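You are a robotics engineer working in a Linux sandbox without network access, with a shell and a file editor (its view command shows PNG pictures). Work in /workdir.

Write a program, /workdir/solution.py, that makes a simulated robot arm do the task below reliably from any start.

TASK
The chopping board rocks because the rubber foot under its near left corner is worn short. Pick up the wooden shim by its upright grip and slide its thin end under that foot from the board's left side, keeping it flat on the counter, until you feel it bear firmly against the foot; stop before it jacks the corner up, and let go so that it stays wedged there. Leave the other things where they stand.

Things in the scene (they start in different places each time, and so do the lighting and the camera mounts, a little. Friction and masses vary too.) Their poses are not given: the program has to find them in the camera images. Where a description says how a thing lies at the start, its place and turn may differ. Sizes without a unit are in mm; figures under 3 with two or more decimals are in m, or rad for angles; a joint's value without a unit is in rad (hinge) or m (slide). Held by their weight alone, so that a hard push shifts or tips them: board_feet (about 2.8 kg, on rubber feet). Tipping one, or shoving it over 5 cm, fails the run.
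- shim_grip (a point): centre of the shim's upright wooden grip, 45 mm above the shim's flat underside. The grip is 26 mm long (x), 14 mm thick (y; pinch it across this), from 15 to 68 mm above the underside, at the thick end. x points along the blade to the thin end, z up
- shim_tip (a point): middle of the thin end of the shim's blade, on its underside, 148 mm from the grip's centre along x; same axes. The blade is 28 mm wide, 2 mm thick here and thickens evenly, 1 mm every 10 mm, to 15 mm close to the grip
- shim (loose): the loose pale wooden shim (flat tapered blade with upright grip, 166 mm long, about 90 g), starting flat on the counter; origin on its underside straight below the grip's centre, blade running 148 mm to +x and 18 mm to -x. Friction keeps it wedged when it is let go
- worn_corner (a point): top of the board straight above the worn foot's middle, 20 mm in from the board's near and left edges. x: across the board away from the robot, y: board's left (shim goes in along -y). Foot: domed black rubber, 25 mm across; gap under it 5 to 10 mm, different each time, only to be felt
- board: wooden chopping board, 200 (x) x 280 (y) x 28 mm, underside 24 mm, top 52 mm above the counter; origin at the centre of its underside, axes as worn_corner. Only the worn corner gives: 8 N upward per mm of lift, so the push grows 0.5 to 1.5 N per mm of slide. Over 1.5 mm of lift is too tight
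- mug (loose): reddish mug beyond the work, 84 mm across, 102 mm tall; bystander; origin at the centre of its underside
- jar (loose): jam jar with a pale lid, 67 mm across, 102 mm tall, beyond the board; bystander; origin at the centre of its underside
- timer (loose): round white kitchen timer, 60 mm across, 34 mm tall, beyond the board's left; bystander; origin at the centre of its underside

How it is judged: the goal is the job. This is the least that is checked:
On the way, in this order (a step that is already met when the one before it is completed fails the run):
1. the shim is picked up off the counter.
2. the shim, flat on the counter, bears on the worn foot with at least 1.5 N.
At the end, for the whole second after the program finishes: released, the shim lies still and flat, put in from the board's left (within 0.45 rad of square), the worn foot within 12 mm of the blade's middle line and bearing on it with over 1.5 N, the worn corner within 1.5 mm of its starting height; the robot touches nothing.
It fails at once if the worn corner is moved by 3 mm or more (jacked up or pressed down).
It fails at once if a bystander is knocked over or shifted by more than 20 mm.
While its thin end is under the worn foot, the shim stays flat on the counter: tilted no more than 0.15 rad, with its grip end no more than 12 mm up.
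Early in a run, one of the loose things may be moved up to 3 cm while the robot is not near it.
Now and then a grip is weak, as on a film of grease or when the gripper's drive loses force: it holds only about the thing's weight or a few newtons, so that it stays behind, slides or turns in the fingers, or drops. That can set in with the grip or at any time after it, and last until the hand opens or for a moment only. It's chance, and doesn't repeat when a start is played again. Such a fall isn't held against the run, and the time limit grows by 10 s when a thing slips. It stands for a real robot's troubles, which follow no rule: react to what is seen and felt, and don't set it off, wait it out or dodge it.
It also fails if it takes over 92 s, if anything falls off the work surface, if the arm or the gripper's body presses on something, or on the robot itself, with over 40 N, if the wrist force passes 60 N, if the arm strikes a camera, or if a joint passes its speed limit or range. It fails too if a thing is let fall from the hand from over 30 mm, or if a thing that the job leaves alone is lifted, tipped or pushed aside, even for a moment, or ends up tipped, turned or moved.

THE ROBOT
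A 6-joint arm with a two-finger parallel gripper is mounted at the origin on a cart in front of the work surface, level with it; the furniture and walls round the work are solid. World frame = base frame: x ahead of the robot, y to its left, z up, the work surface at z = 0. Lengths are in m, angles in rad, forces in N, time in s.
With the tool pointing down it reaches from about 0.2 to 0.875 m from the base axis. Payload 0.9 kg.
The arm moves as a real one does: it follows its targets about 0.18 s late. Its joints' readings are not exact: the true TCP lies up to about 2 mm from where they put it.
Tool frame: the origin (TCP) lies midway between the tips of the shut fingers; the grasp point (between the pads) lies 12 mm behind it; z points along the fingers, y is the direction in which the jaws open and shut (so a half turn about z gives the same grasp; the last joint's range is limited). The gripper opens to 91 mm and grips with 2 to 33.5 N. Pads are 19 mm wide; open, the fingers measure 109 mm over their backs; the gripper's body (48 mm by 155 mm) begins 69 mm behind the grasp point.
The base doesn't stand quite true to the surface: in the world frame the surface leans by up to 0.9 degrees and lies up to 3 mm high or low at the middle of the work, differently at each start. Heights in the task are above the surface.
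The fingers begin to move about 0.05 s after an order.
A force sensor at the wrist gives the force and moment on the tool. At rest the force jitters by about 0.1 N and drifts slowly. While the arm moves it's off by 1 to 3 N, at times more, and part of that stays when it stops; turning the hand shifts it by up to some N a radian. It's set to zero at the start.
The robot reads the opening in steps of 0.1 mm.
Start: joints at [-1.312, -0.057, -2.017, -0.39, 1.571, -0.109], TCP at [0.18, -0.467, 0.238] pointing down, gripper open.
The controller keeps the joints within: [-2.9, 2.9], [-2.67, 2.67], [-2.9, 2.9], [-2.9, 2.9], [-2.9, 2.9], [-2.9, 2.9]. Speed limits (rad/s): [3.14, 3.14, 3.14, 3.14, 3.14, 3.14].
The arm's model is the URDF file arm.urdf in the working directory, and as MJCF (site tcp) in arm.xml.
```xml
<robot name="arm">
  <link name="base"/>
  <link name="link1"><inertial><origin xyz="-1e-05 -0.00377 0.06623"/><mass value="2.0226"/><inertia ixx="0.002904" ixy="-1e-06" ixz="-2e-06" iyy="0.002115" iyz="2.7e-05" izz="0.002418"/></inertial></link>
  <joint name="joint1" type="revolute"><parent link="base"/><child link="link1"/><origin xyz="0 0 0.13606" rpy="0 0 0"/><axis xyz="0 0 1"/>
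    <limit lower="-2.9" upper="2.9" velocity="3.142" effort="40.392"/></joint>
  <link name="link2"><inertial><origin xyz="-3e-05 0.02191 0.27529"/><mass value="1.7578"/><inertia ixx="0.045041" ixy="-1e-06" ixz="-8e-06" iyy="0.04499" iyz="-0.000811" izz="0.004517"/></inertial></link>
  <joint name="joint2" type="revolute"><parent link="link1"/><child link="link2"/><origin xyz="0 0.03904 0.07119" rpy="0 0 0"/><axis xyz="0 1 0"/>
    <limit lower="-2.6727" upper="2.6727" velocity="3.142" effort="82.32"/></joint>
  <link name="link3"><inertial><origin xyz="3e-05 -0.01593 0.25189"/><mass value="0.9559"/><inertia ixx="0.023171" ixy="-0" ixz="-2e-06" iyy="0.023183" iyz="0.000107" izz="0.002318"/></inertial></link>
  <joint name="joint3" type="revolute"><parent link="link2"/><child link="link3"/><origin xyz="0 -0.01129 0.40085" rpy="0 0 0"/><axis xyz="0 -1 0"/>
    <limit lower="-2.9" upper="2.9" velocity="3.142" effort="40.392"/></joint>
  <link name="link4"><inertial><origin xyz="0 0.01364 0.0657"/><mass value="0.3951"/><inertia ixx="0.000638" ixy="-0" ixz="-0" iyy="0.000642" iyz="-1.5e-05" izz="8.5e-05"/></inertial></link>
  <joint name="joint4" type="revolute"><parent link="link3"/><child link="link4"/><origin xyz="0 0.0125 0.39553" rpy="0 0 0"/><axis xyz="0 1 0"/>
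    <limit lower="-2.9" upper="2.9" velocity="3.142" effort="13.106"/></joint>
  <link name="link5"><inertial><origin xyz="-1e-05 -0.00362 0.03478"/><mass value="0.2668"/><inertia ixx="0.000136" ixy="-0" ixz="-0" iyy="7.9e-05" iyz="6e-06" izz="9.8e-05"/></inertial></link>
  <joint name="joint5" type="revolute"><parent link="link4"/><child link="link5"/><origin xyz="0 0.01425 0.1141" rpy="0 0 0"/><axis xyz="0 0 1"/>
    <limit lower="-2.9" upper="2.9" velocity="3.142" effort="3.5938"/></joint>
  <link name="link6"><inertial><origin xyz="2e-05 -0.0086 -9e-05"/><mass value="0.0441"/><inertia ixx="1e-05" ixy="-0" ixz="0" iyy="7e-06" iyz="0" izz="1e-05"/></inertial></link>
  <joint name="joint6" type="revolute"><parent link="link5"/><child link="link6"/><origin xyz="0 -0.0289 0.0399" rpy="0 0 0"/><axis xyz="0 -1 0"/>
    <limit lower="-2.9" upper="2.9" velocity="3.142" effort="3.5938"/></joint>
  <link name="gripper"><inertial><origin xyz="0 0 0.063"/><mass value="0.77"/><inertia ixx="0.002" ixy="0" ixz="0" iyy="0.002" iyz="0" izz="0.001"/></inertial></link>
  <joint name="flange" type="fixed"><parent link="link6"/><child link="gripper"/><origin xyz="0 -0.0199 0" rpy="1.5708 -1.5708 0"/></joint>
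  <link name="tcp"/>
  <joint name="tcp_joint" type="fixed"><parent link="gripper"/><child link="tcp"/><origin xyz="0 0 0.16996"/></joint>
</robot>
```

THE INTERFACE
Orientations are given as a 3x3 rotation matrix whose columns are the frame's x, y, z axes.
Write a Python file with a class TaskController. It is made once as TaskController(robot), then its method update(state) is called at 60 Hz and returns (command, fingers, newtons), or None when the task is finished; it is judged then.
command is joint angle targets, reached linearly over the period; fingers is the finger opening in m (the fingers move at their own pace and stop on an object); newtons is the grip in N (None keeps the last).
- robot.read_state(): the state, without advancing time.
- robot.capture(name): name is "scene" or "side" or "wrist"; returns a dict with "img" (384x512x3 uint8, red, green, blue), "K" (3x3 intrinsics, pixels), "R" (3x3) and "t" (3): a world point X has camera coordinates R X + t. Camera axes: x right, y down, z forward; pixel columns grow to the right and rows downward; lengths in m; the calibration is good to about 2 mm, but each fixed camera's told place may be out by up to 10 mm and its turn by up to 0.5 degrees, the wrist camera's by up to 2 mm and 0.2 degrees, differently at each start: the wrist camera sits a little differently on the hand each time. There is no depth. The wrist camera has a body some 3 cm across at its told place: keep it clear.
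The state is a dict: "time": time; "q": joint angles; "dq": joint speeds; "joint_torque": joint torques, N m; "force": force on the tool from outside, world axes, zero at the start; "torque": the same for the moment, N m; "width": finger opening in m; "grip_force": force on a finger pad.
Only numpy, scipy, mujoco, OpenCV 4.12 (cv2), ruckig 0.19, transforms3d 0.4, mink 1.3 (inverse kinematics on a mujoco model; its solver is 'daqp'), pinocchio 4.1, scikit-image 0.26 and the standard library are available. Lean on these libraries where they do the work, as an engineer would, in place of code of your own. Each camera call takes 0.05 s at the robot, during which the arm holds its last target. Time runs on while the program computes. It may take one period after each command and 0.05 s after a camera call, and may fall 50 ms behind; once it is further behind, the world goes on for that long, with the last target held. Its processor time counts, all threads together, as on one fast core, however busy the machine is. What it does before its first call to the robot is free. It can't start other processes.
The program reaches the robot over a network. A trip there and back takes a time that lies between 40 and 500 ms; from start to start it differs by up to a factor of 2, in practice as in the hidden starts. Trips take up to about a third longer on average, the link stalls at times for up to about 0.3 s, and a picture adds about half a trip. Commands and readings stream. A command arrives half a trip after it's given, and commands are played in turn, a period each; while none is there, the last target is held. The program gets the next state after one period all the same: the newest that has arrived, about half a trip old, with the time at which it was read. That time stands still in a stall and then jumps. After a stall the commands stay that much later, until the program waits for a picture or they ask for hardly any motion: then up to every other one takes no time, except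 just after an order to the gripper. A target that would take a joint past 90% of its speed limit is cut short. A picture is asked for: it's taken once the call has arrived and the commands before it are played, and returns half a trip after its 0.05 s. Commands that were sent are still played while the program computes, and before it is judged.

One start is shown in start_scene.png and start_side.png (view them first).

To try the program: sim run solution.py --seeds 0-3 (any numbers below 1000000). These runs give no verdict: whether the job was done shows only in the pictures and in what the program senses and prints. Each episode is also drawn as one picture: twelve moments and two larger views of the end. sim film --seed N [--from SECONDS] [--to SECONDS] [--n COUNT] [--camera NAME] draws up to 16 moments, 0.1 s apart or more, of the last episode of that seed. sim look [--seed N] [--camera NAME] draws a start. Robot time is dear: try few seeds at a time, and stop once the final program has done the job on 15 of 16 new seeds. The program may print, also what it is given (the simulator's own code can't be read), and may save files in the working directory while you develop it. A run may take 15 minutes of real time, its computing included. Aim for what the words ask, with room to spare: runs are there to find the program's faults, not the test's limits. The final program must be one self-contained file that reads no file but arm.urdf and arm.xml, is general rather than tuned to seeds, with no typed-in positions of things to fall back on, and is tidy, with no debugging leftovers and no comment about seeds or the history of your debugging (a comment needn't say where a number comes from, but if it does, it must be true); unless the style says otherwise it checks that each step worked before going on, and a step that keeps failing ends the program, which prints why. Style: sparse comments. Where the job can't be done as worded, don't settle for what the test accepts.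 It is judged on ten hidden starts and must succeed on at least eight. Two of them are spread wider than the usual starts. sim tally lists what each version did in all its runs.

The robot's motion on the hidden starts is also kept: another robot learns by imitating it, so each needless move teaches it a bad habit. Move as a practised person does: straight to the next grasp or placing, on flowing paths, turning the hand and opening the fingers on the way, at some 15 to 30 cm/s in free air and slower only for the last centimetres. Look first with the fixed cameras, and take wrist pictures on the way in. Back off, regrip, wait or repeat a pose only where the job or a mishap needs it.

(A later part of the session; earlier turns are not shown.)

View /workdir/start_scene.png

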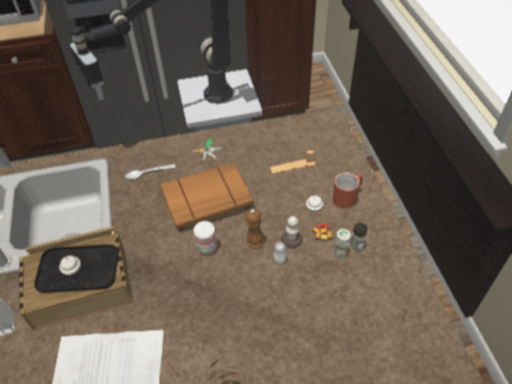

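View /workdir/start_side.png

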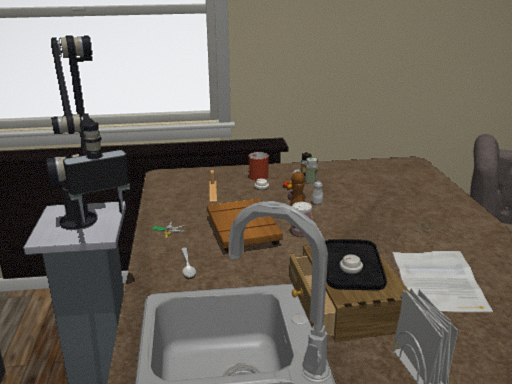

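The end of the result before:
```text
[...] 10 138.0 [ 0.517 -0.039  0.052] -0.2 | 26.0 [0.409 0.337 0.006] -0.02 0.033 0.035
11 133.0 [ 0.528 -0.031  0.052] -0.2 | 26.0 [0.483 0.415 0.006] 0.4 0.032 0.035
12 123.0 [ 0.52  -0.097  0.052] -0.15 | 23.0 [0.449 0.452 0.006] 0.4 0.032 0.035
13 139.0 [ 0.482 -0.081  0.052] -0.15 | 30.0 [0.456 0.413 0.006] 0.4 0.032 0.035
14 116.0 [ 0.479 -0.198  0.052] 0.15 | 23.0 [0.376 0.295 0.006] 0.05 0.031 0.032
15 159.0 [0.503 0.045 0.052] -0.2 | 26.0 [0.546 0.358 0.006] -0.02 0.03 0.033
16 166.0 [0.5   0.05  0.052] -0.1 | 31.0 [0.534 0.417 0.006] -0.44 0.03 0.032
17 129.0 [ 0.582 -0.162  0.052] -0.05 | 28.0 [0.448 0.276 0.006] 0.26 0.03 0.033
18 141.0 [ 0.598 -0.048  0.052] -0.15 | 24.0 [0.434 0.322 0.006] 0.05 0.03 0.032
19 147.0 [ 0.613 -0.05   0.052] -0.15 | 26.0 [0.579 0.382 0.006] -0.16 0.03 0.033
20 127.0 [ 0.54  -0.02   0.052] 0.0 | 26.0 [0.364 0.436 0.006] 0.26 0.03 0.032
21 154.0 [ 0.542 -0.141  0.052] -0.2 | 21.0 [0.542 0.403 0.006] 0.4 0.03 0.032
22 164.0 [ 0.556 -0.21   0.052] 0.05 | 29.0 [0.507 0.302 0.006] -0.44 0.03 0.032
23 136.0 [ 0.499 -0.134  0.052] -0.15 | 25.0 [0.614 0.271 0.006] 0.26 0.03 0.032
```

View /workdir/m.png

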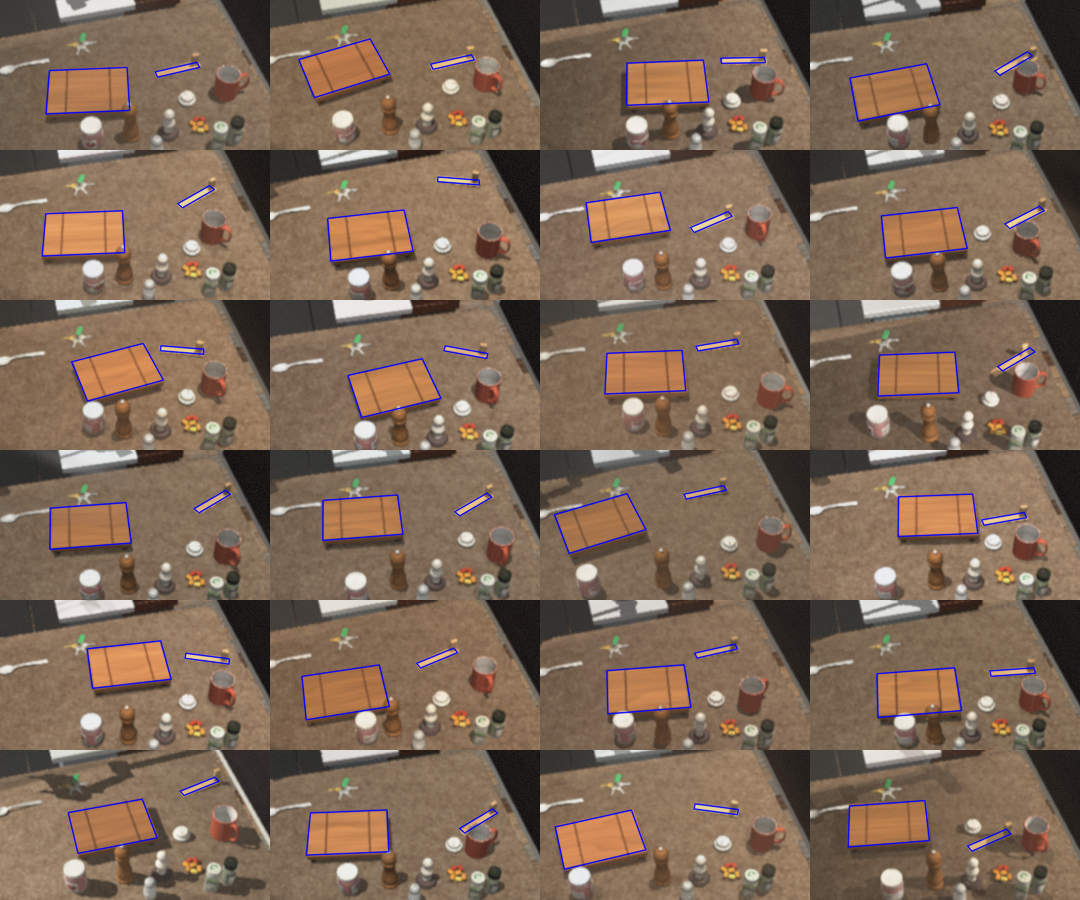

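```bash
cd /workdir; cat > mot.py <<'E'
import mink, mujoco, ruckig
from scipy.interpolate import BSpline
DT = 1 / 60
DOWN = np.diag([1.0, -1.0, -1.0])

class Arm:
    def __init__(self):
        self.model = mujoco.MjModel.from_xml_path("arm.xml")
        self.data = mujoco.MjData(self.model)
        self.config = mink.Configuration(self.model)
        self.task = mink.FrameTask("tcp", "site", position_cost=1.0, orientation_cost=0.3)
        self.limits = [mink.ConfigurationLimit(self.model)]

    def frame(self, q):
        self.data.qpos[:] = q
        mujoco.mj_kinematics(self.model, self.data)
        return self.data.site_xpos[0].copy(), self.data.site_xmat[0].reshape(3, 3).copy()

    def pose(self, q):
        p, R = self.frame(q)
        return np.append(p, np.arctan2(R[1, 0], R[0, 0]))

    def solve(self, pose, q, steps=2):
        self.config.update(q)
        self.task.set_target(mink.SE3.from_rotation_and_translation(mink.SO3.from_matrix(rot_z(pose[3]) @ DOWN), pose[:3]))
        for _ in range(steps):
            v = mink.solve_ik(self.config, [self.task], 1.0, "daqp", damping=1e-6, limits=self.limits)
            self.config.integrate_inplace(v, 1.0)
        return self.config.q

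def path(points, speed, accel=0.8):
    pts = np.array(points, float)
    k = min(3, len(pts) - 1)
    knots = np.r_[[0] * k, np.linspace(0, 1, len(pts) - k + 1), [1] * k]
    curve = BSpline(knots, pts, k)(np.linspace(0, 1, 200))
    arc = np.r_[0, np.cumsum(np.linalg.norm(np.diff(curve, axis=0) * [1, 1, 1, 0.15], axis=1) + 1e-9)]
    inp, traj = ruckig.InputParameter(1), ruckig.Trajectory(1)
    inp.target_position = [arc[-1]]
    inp.max_velocity, inp.max_acceleration, inp.max_jerk = [speed], [accel], [6 * accel]
    ruckig.Ruckig(1).calculate(inp, traj)
    s = [traj.at_time(min(t, traj.duration))[0][0] for t in np.arange(DT, traj.duration + DT, DT)]
    return np.column_stack([np.interp(s, arc, c) for c in curve.T])
E
cat > p1.py <<'E'
import pickle,time
cv2.setNumThreads(1)
class TaskController:
    def __init__(s,r):
        s.r=r;s.arm=Arm();s.g=s.run();s.log=[];s.shots=[];s.w=.091;s.f=10
    def update(s,st):
        s.st=st
        try: next(s.g)
        except StopIteration:
            pickle.dump((s.log,s.shots),open(f'data/p1_{time.time():.2f}.pkl','wb'));return None
        s.log.append((st,s.q.copy(),s.pose.copy()))
        return s.q,s.w,s.f
    def move(s,pts,v):
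        for p in path([s.pose]+pts,v):
            s.pose=p;s.q=s.arm.solve(p,s.q);yield
    def cap(s,n):
        c=s.r.capture(n);c['name']=n;c['st']=s.r.read_state();s.shots.append(c);print(n,s.st['time'],c['st']['time']);return c
    def run(s):
        s.q=s.st['q'].copy();s.pose=s.arm.pose(s.q)
        c=s.cap('scene')
        b=search(c,orange(c['img']),board_score,np.array([.55,0,.052]),np.arange(-.7,.71,.05),(.4,.5),.005)
        h=search(c,yellow(c['img']),shim_score,b[1]*[1,1,0]+[0,.37,.006],np.arange(-1,1.01,.07)-np.pi/2,(.35,.35),.004)
        print(b,h)
        c['b']=b;c['h']=h
        p=b[1]+rot_z(b[2])@[-.02,.16,0];p[2]=.19
        yield from s.move([np.r_[p,b[2]-np.pi/2]],.3)
        s.cap('wrist')
        p=h[1]+rot_z(h[2])@[.05,0,0];p[2]=.125
        s.w=.06
        yield from s.move([np.r_[p,h[2]]],.3)
        s.cap('wrist')
        for i in range(30): yield
        s.cap('wrist')
E
cat vis.py mot.py p1.py > t.py; sim run t.py --seeds 21-23
```

```text
seed 21: ran (8.88 s, 0.07 s of it while the program computed)
  peaks (forces smoothed over 0.04 s; joint_speed as a share of its limit): {'wrist_N': 0.93, 'joint_speed': 0.29}
  printed:
    scene 0.0 0.425
    (154.8878631591797, array([ 0.59139369, -0.12761882,  0.052     ]), np.float64(-0.14999999999999947)) (21.109954833984375, array([0.57599315, 0.4226111 , 0.006     ]), np.float64(-1.1707963267948953))
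    wrist 3.2333 3.8583
    wrist 5.6083 6.2583
    wrist 6.7583 7.3917
seed 22: ran (8.27 s, 0.07 s of it while the program computed)
  peaks (forces smoothed over 0.04 s; joint_speed as a share of its limit): {'wrist_N': 1.94, 'joint_speed': 0.29}
  printed:
    scene 0.0 0.3583
    (163.970458984375, array([ 0.60968345, -0.19225734,  0.052     ]), np.float64(0.05000000000000071)) (30.417978286743164, array([0.54888295, 0.3085834 , 0.006     ]), np.float64(-1.940796326794896))
    wrist 2.9583 3.4667
    wrist 5.075 5.8167
    wrist 6.3167 6.8083
seed 23: ran (7.72 s, 0.07 s of it while the program computed)
  peaks (forces smoothed over 0.04 s; joint_speed as a share of its limit): {'wrist_N': 0.91, 'joint_speed': 0.31}
  printed:
    scene 0.0 0.325
    (134.16656494140625, array([ 0.53626409, -0.12434358,  0.052     ]), np.float64(-0.14999999999999947)) (25.50847816467285, array([0.647337  , 0.27934333, 0.006     ]), np.float64(-1.3107963267948954))
    wrist 3.0083 3.4833
    wrist 4.8583 5.3167
    wrist 5.8167 6.275
seed 21 drawn, picture: /workdir/pics/film_4_21.png
seed 22 drawn, picture: /workdir/pics/film_4_22.png
seed 23 drawn, picture: /workdir/pics/film_4_23.png
3 run
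```

```bash
cd /workdir; cat > s.py <<'E'
import pickle,glob,cv2,numpy as np
R=[]
for f in sorted(glob.glob('data/p1*')):
    log,sh=pickle.load(open(f,'rb'))
    R.append(np.hstack([c['img'] for c in sh[1:]]))
cv2.imwrite('m.png',np.vstack(R)[...,::-1])
E
python s.py; python -c "import matplotlib; print(matplotlib.__version__)"
```

View /workdir/m.png

View /workdir/pics/film_4_21.png

```text
Traceback (most recent call last):
  File "<string>", line 1, in <module>
    import matplotlib; print(matplotlib.__version__)
    ^^^^^^^^^^^^^^^^^
ModuleNotFoundError: No module named 'matplotlib'
```

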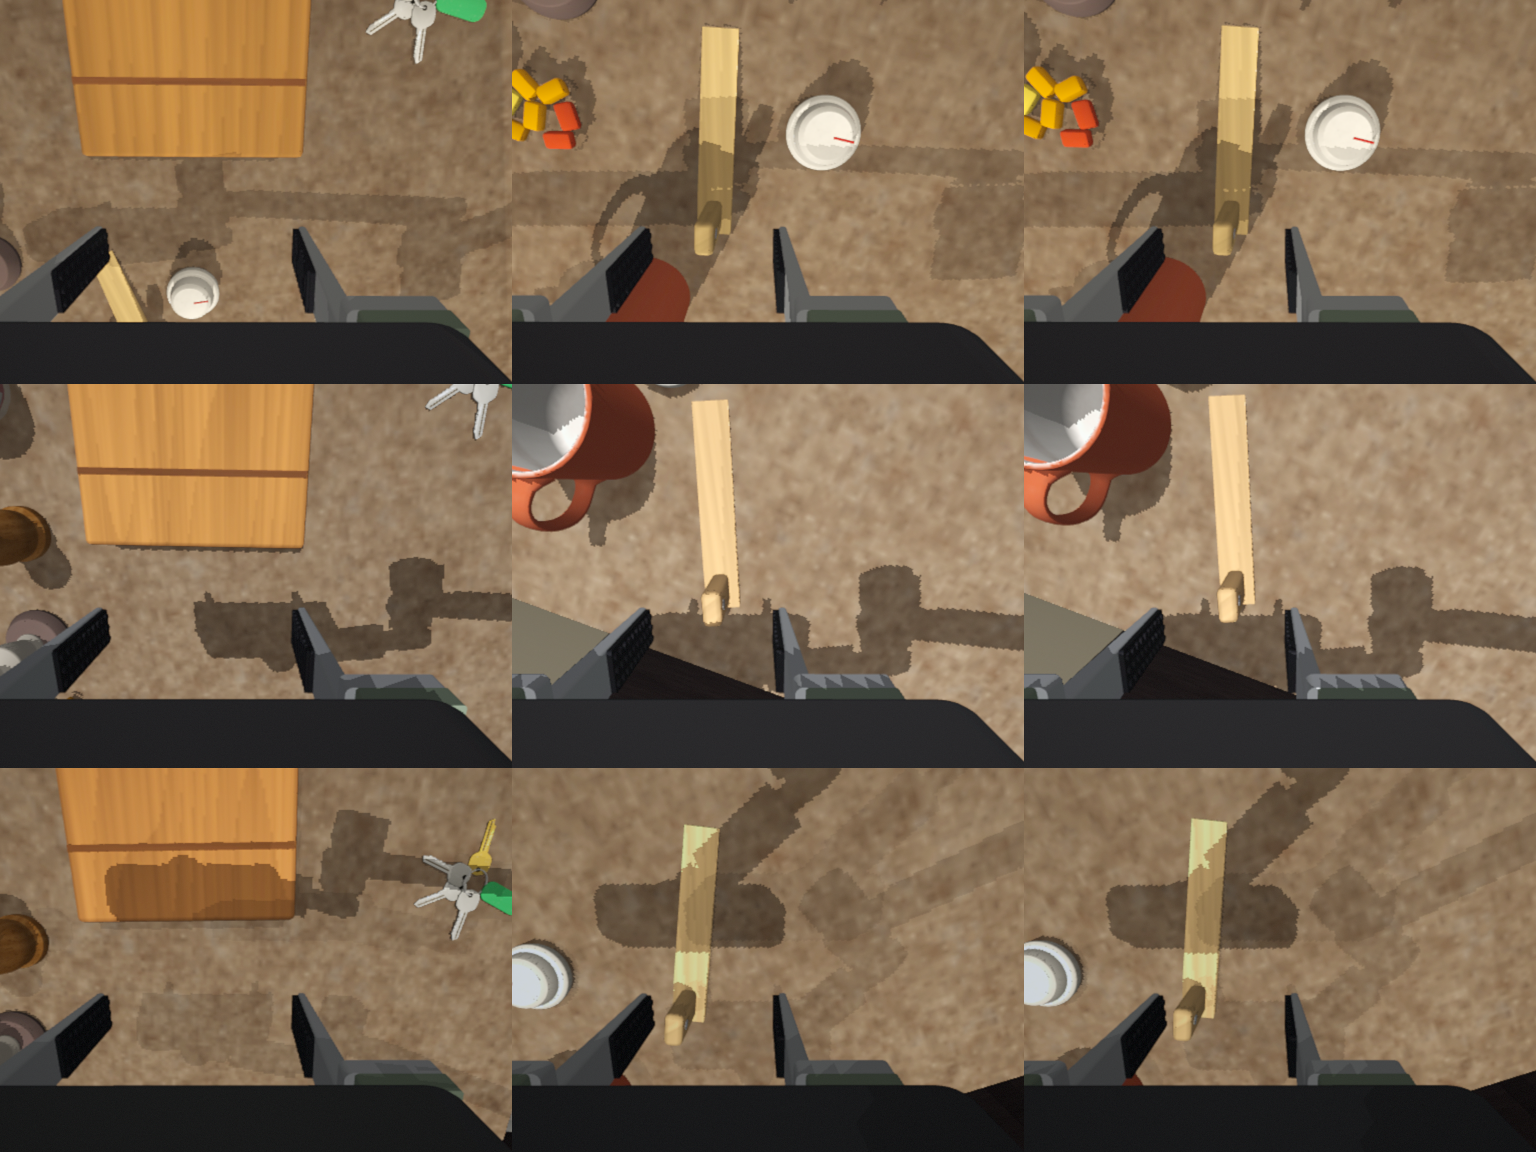

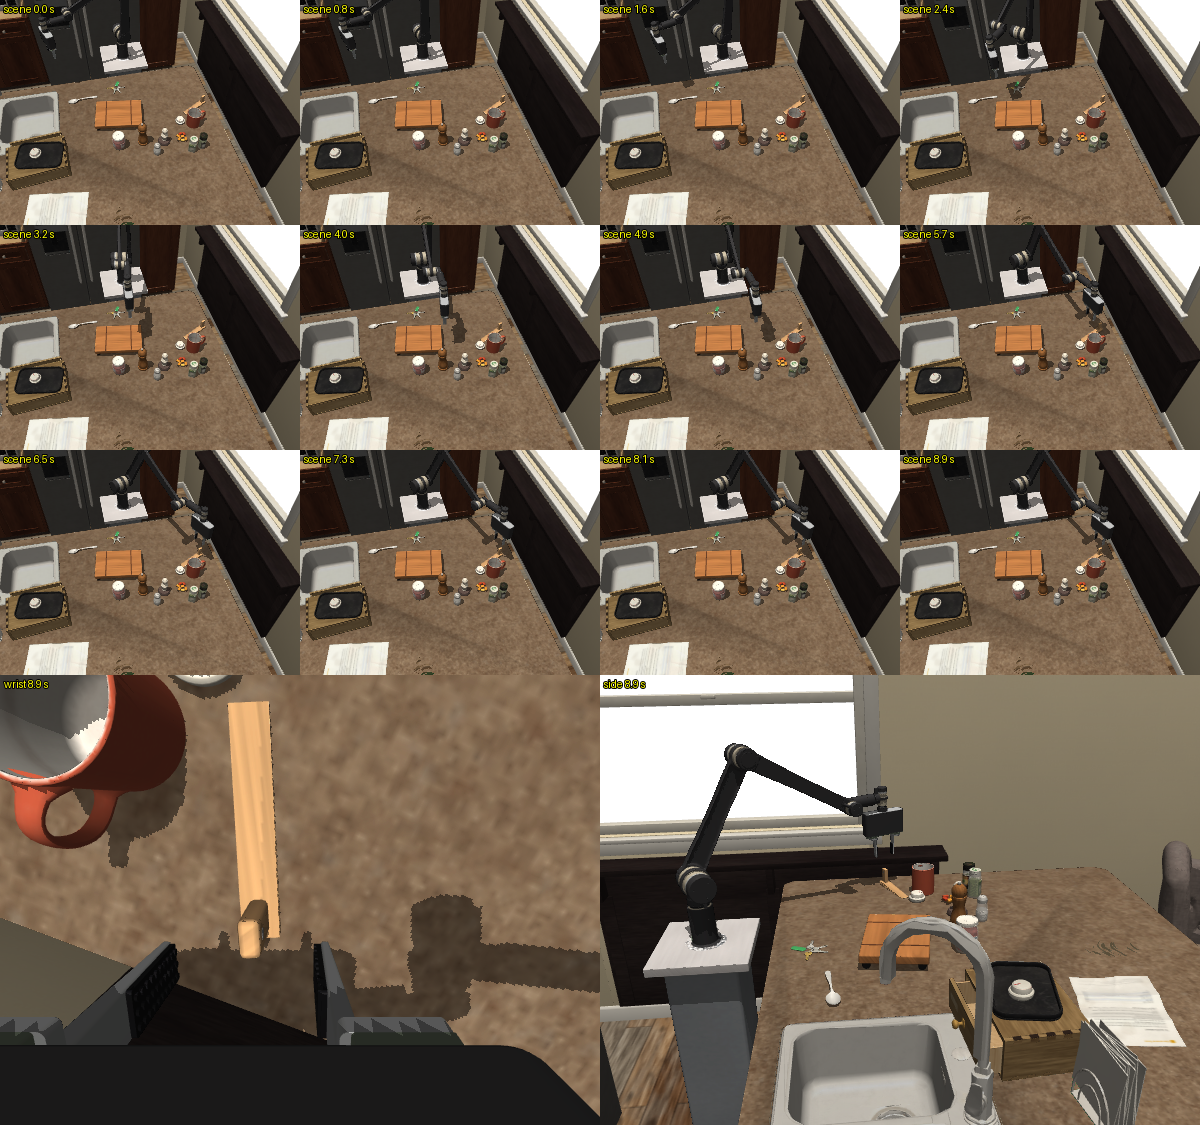

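```bash
cd /workdir; cat > s.py <<'E'
import pickle,glob,cv2,numpy as np
R=[]
for f in sorted(glob.glob('data/p1*')):
    log,sh=pickle.load(open(f,'rb'))
    r=[]
    for c,k in ((sh[1],0),(sh[2],0),(sh[2],1)):
        L=np.log(c['img']+4.)
        F=L[...,1]-L[...,2]-k*.7*(L[...,0]-L[...,1])
        r.append(np.clip((F-np.median(F[:300]))*400+80,0,255).astype(np.uint8))
    R.append(np.hstack(r))
cv2.imwrite('m.png',np.vstack(R))
Z=[]
for f in sorted(glob.glob('data/p1*')):
    log,sh=pickle.load(open(f,'rb'))
    Z.append(np.vstack([cv2.resize(sh[2]['img'][170:290,140:250],None,fx=4,fy=4,interpolation=cv2.INTER_NEAREST),cv2.resize(sh[1]['img'][110:190,230:340],None,fx=4,fy=4,interpolation=cv2.INTER_NEAREST)]))
cv2.imwrite('m2.png',np.hstack(Z)[...,::-1])
E
python s.py
```

View /workdir/m.png

View /workdir/m2.png

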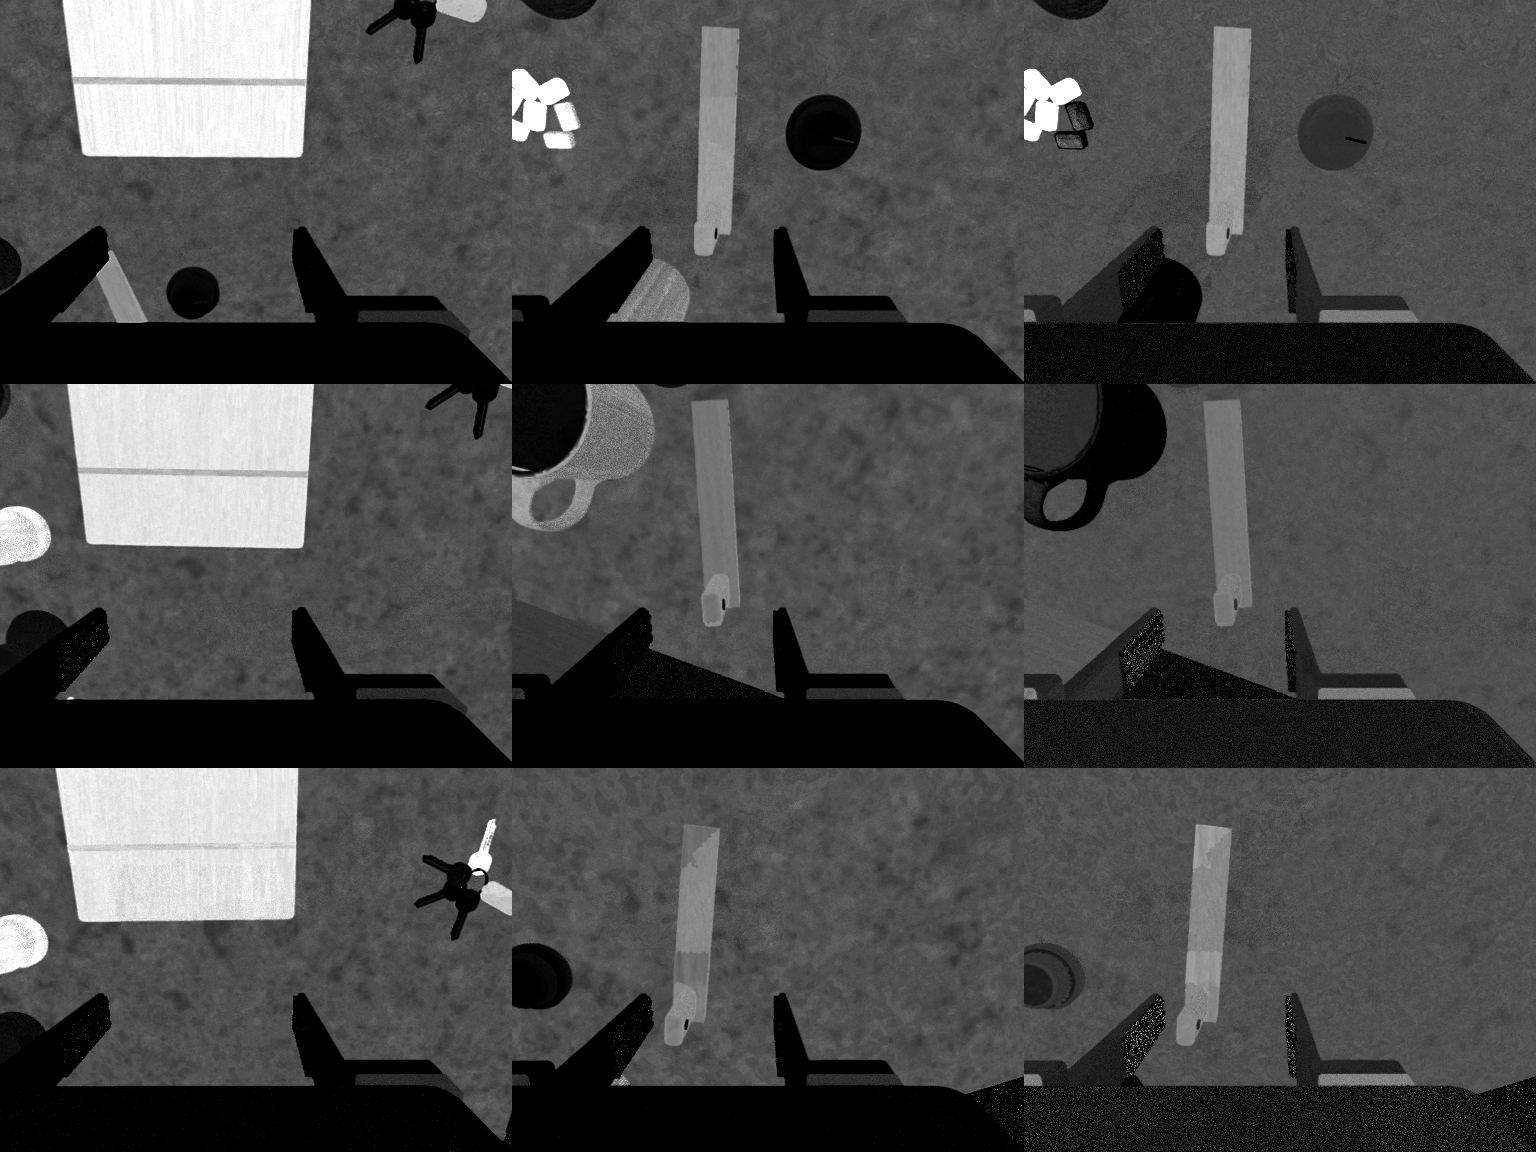

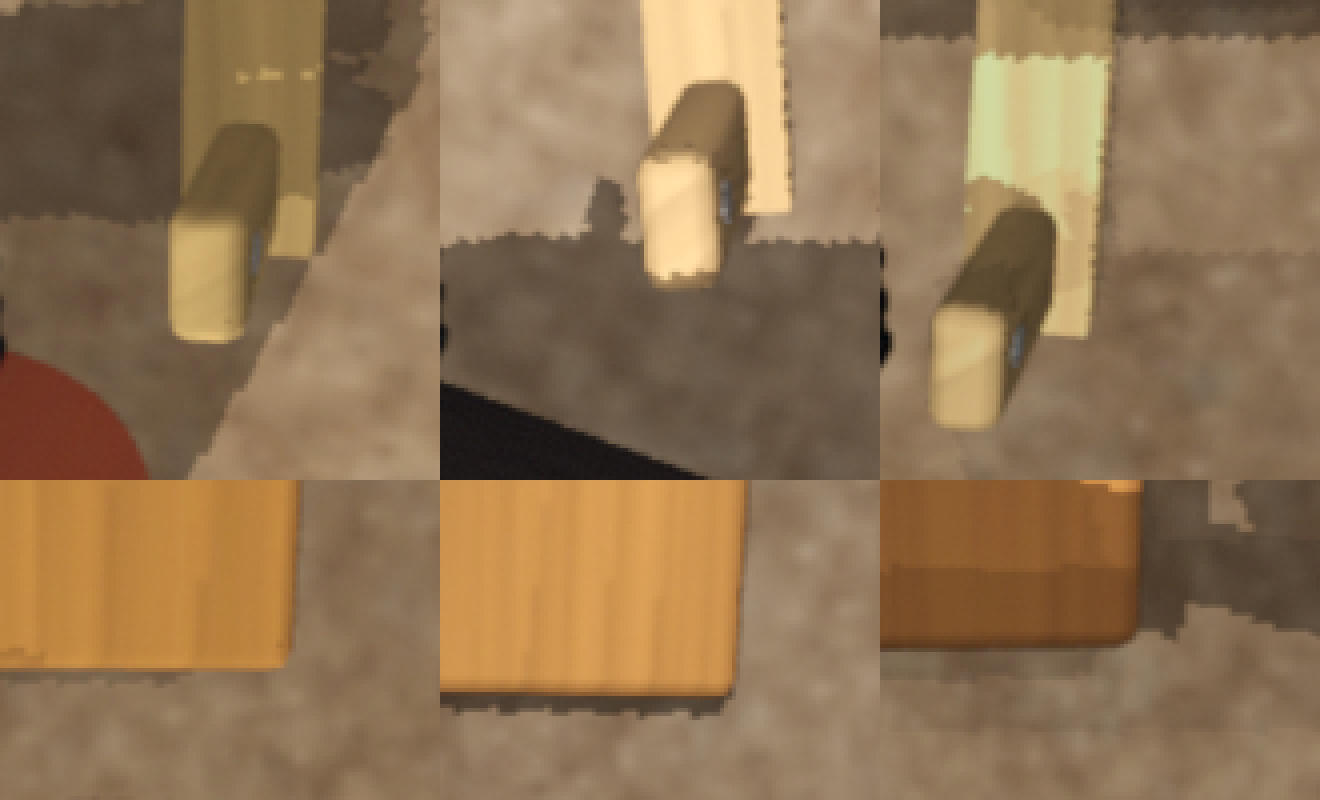

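```bash
cd /workdir; cat >> vis.py <<'E'

from scipy.ndimage import gaussian_filter1d, map_coordinates
from scipy.optimize import least_squares
from scipy.spatial.transform import Rotation

def bevelled_box(lo, hi, cut):
    corners = np.array(np.meshgrid(*[(0, 1)] * 3)).reshape(3, -1).T
    points, inward = np.where(corners, hi, lo), np.where(corners, -cut, cut)
    return np.vstack([points + inward * (1 - axis) for axis in np.eye(3)])

BOARD = [bevelled_box((-.1, -.14, .024), (.1, .14, .052), .002)]
SHIM = [np.array([(x, y, z) for y in (-.014, .014) for x, z in ((-.018, 0), (-.018, .015), (.018, .015), (.148, .002), (.148, 0))]),
        bevelled_box((-.013, -.007, .012), (.013, .007, .068), .0015)]

def wood_tint(img):
    r, g, b = np.log(img.astype(np.float32) + 4).transpose(2, 0, 1)
    return 1.7 * g - b - 0.7 * r

def project(shot, points):
    p = (points @ shot["R"].T + shot["t"]) @ shot["K"].T
    return p[..., :2] / p[..., 2:]

def place(pose, points):
    """pose: x, y, z, yaw, pitch."""
    return Rotation.from_euler("ZY", pose[3:5]).apply(points) + pose[:3]

def outline(shot, parts, pose):
    pixels = [project(shot, place(pose, p)).astype(np.float32) for p in parts]
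    points, normals = [], []
    for i, (part, px) in enumerate(zip(parts, pixels)):
        hull = cv2.convexHull(px, returnPoints=False).ravel()
        others = [cv2.convexHull(o) for j, o in enumerate(pixels) if j != i]
        for a, b in zip(hull, np.roll(hull, -1)):
            d = px[b] - px[a]
            length = np.linalg.norm(d)
            if length < 7:
                continue
            for f in np.linspace(2 / length, 1 - 2 / length, int(min(length / 2.5, 40))):
                if all(cv2.pointPolygonTest(o, (px[a] + f * d).tolist(), True) < -2 for o in others):
                    points.append(part[a] + f * (part[b] - part[a]))
                    normals.append((d[1] / length, -d[0] / length))
    return np.array(points), np.array(normals)

def fit(shot, parts, guess, spread, reach=(10, 6, 3, 3)):
    tint = wood_tint(shot["img"])
    img = shot["img"].astype(np.float32)
    grey = (img[..., 0] < 1.08 * img[..., 2] + 3) & (img[..., 1] < 140)
    hidden = cv2.dilate(cv2.morphologyEx(grey.astype(np.uint8), cv2.MORPH_OPEN, np.ones((3, 3))), np.ones((5, 5)))
    pose = np.array(guess, float)
    for r in reach:
        points, normals = outline(shot, parts, pose)
        px = project(shot, place(pose, points))
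        seen = map_coordinates(hidden, px.T[::-1], order=0, cval=1) == 0
        points, normals, px = points[seen], normals[seen], px[seen]
        if len(points) < 20:
            return pose, 0.0
        steps = np.arange(-r - 2, r + 2.1, 0.5)
        rays = (px[:, None] + steps[:, None] * normals[:, None]).transpose(2, 0, 1)[::-1]
        drop = -2 * gaussian_filter1d(map_coordinates(tint, rays, order=1, mode="nearest"), 1.6, axis=1, order=1)
        drop[map_coordinates(hidden, rays, order=0, cval=1) > 0] = 0
        k = drop[:, 4:-4].argmax(1) + 4
        a, b, c = (drop[np.arange(len(k)), k + j] for j in (-1, 0, 1))
        offset = steps[k] + 0.25 * np.clip((c - a) / np.maximum(2 * b - a - c, 1e-6), -1, 1)
        edge, found = px + offset[:, None] * normals, b > 0.015

        def misses(p):
            return ((project(shot, place(p, points)) - edge) * normals).sum(1)[found]

        pose = least_squares(lambda p: np.r_[misses(p), (p - guess) / spread], pose, x_scale=[.001,.001,.001,.01,.01], loss="soft_l1", f_scale=r / 6, max_nfev=10).x
    return pose, (np.abs(misses(pose)) < 1.2).sum() / len(points)
E
cat > plot.py <<'E'
import cv2,numpy as np
def plot(x,ys,w=1300,h=260,title='',yl=None):
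    im=np.full((h,w,3),255,np.uint8);ys=np.array(ys)
    lo,hi=yl or (np.nanmin(ys),np.nanmax(ys));hi+=1e-6
    X=lambda v:50+(v-x.min())/(np.ptp(x)+1e-9)*(w-60);Y=lambda v:h-20-(v-lo)/(hi-lo)*(h-35)
    def ticks(a,b,n):
        s=10**np.floor(np.log10((b-a)/n));s*=min(k for k in(1,2,5,10) if k*s>=(b-a)/n);return np.arange(np.ceil(a/s)*s,b,s)
    for t in ticks(lo,hi,9):
        cv2.line(im,(50,int(Y(t))),(w,int(Y(t))),(220,)*3);cv2.putText(im,f'{round(t,6):g}',(2,int(Y(t))+4),0,.4,(0,0,0))
    for t in ticks(x.min(),x.max(),w//45):
        cv2.line(im,(int(X(t)),0),(int(X(t)),h-20),(220,)*3);cv2.putText(im,f'{round(t,6):g}',(int(X(t))-8,h-5),0,.4,(0,0,0))
    for y,c in zip(ys,[(0,0,220),(0,150,0),(220,0,0),(0,150,200),(200,0,200),(0,0,0)]):
        cv2.polylines(im,[np.c_[X(x),Y(y)].astype(np.int32)],False,c,1,cv2.LINE_AA)
    cv2.putText(im,title,(60,14),0,.5,(0,0,0));return im
E
cat > s.py <<'E'
import pickle,glob,time
exec(open('vis.py').read());exec(open('mot.py').read())
from plot import plot
np.set_printoptions(precision=4,suppress=True)
R=[];P=[];arm=Arm()
def draw(c,parts,pose):
    im=c['img'].copy();p,n=outline(c,parts,pose)
    for u in project(c,place(pose,p)): cv2.circle(im,tuple((u*16).astype(int)),8,(0,0,255),-1,8,4)
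    return im
for f in sorted(glob.glob('data/p1*')):
    log,sh=pickle.load(open(f,'rb'));b,h=sh[0]['b'],sh[0]['h'];r=[]
    c=sh[1];t=time.time()
    pose,q=fit(c,BOARD,np.r_[b[1][:2],0,b[2],0],[1,1,.003,1,.005],(35,15,6,3,3));print(b[1],b[2],pose,q,time.time()-t);r.append(draw(c,BOARD,pose))
    for c in sh[2:]:
        t=time.time()
        F=wood_tint(c['img']);m=np.median(F[:220])
        s=search(c,np.clip(F-m,0,.15),shim_score,h[1],h[2]+np.arange(-.4,.41,.04),(.22,.1),.002)
        pose,q=fit(c,SHIM,np.r_[s[1][:2],0,s[2],0],[1,1,.003,1,.01]);print('  ',h[1],s,pose,q,time.time()-t);r.append(draw(c,SHIM,pose))
    R.append(np.hstack(r))
    T=np.array([l[0]['time'] for l in log])
    P.append(plot(T,np.array([l[0]['force'] for l in log]).T,h=200))
    print(arm.pose(log[-1][0]['q'])-log[-1][2])
    P.append(plot(T,np.array([arm.pose(l[0]['q'])-l[2] for l in log]).T[:3]*1000,h=200,yl=(-5,5)))
cv2.imwrite('m.png',np.vstack(R)[...,::-1]);cv2.imwrite('m2.png',np.vstack(P))
E
python s.py
```

View /workdir/m.png

View /workdir/m2.png

```text
[ 0.5363 -0.1243  0.052 ] -0.14999999999999947 [ 0.5366 -0.1284  0.0006 -0.1484 -0.0003] 1.0 0.02042365074157715
   [0.6473 0.2793 0.006 ] (0.1445644050836563, array([0.6658, 0.2563, 0.006 ]), np.float64(-1.3907963267948955)) [ 0.6639  0.2559  0.0032 -1.3764  0.0012] 0.9846153846153847 0.036055564880371094
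   [0.6473 0.2793 0.006 ] (0.14455141127109528, array([0.6658, 0.2563, 0.006 ]), np.float64(-1.3907963267948955)) [ 0.6639  0.2558  0.0034 -1.3758  0.004 ] 0.9846153846153847 0.0350337028503418
[ 0.0004 -0.0012  0.0001 -0.0011]
[ 0.5914 -0.1276  0.052 ] -0.14999999999999947 [ 0.5893 -0.1252 -0.0015 -0.1593  0.0013] 1.0 0.014438629150390625
   [0.576  0.4226 0.006 ] (0.08803582191467285, array([0.5976, 0.3908, 0.006 ]), np.float64(-1.1307963267948955)) [ 0.5958  0.3897  0.0029 -1.1336  0.03  ] 0.9453125 0.03644704818725586
   [0.576  0.4226 0.006 ] (0.08760109543800354, array([0.5976, 0.3908, 0.006 ]), np.float64(-1.1307963267948955)) [ 0.5959  0.3899  0.0024 -1.1353  0.023 ] 0.968503937007874 0.034975528717041016
[ 0.0002 -0.0002  0.     -0.0003]
[ 0.6097 -0.1923  0.052 ] 0.05000000000000071 [ 0.6197 -0.1965 -0.0057  0.0702  0.0002] 1.0 0.015191316604614258
   [0.5489 0.3086 0.006 ] (0.13467995822429657, array([0.5849, 0.2826, 0.006 ]), np.float64(-2.0607963267948963)) [ 0.583   0.2849 -0.0028 -2.0375 -0.0009] 0.9333333333333333 0.035085201263427734
   [0.5489 0.3086 0.006 ] (0.13525332510471344, array([0.5858, 0.2843, 0.006 ]), np.float64(-2.0607963267948963)) [ 0.5831  0.2848 -0.0029 -2.0378 -0.001 ] 0.9197080291970803 0.03529977798461914
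[ 0.     -0.0001  0.     -0.0003]
```

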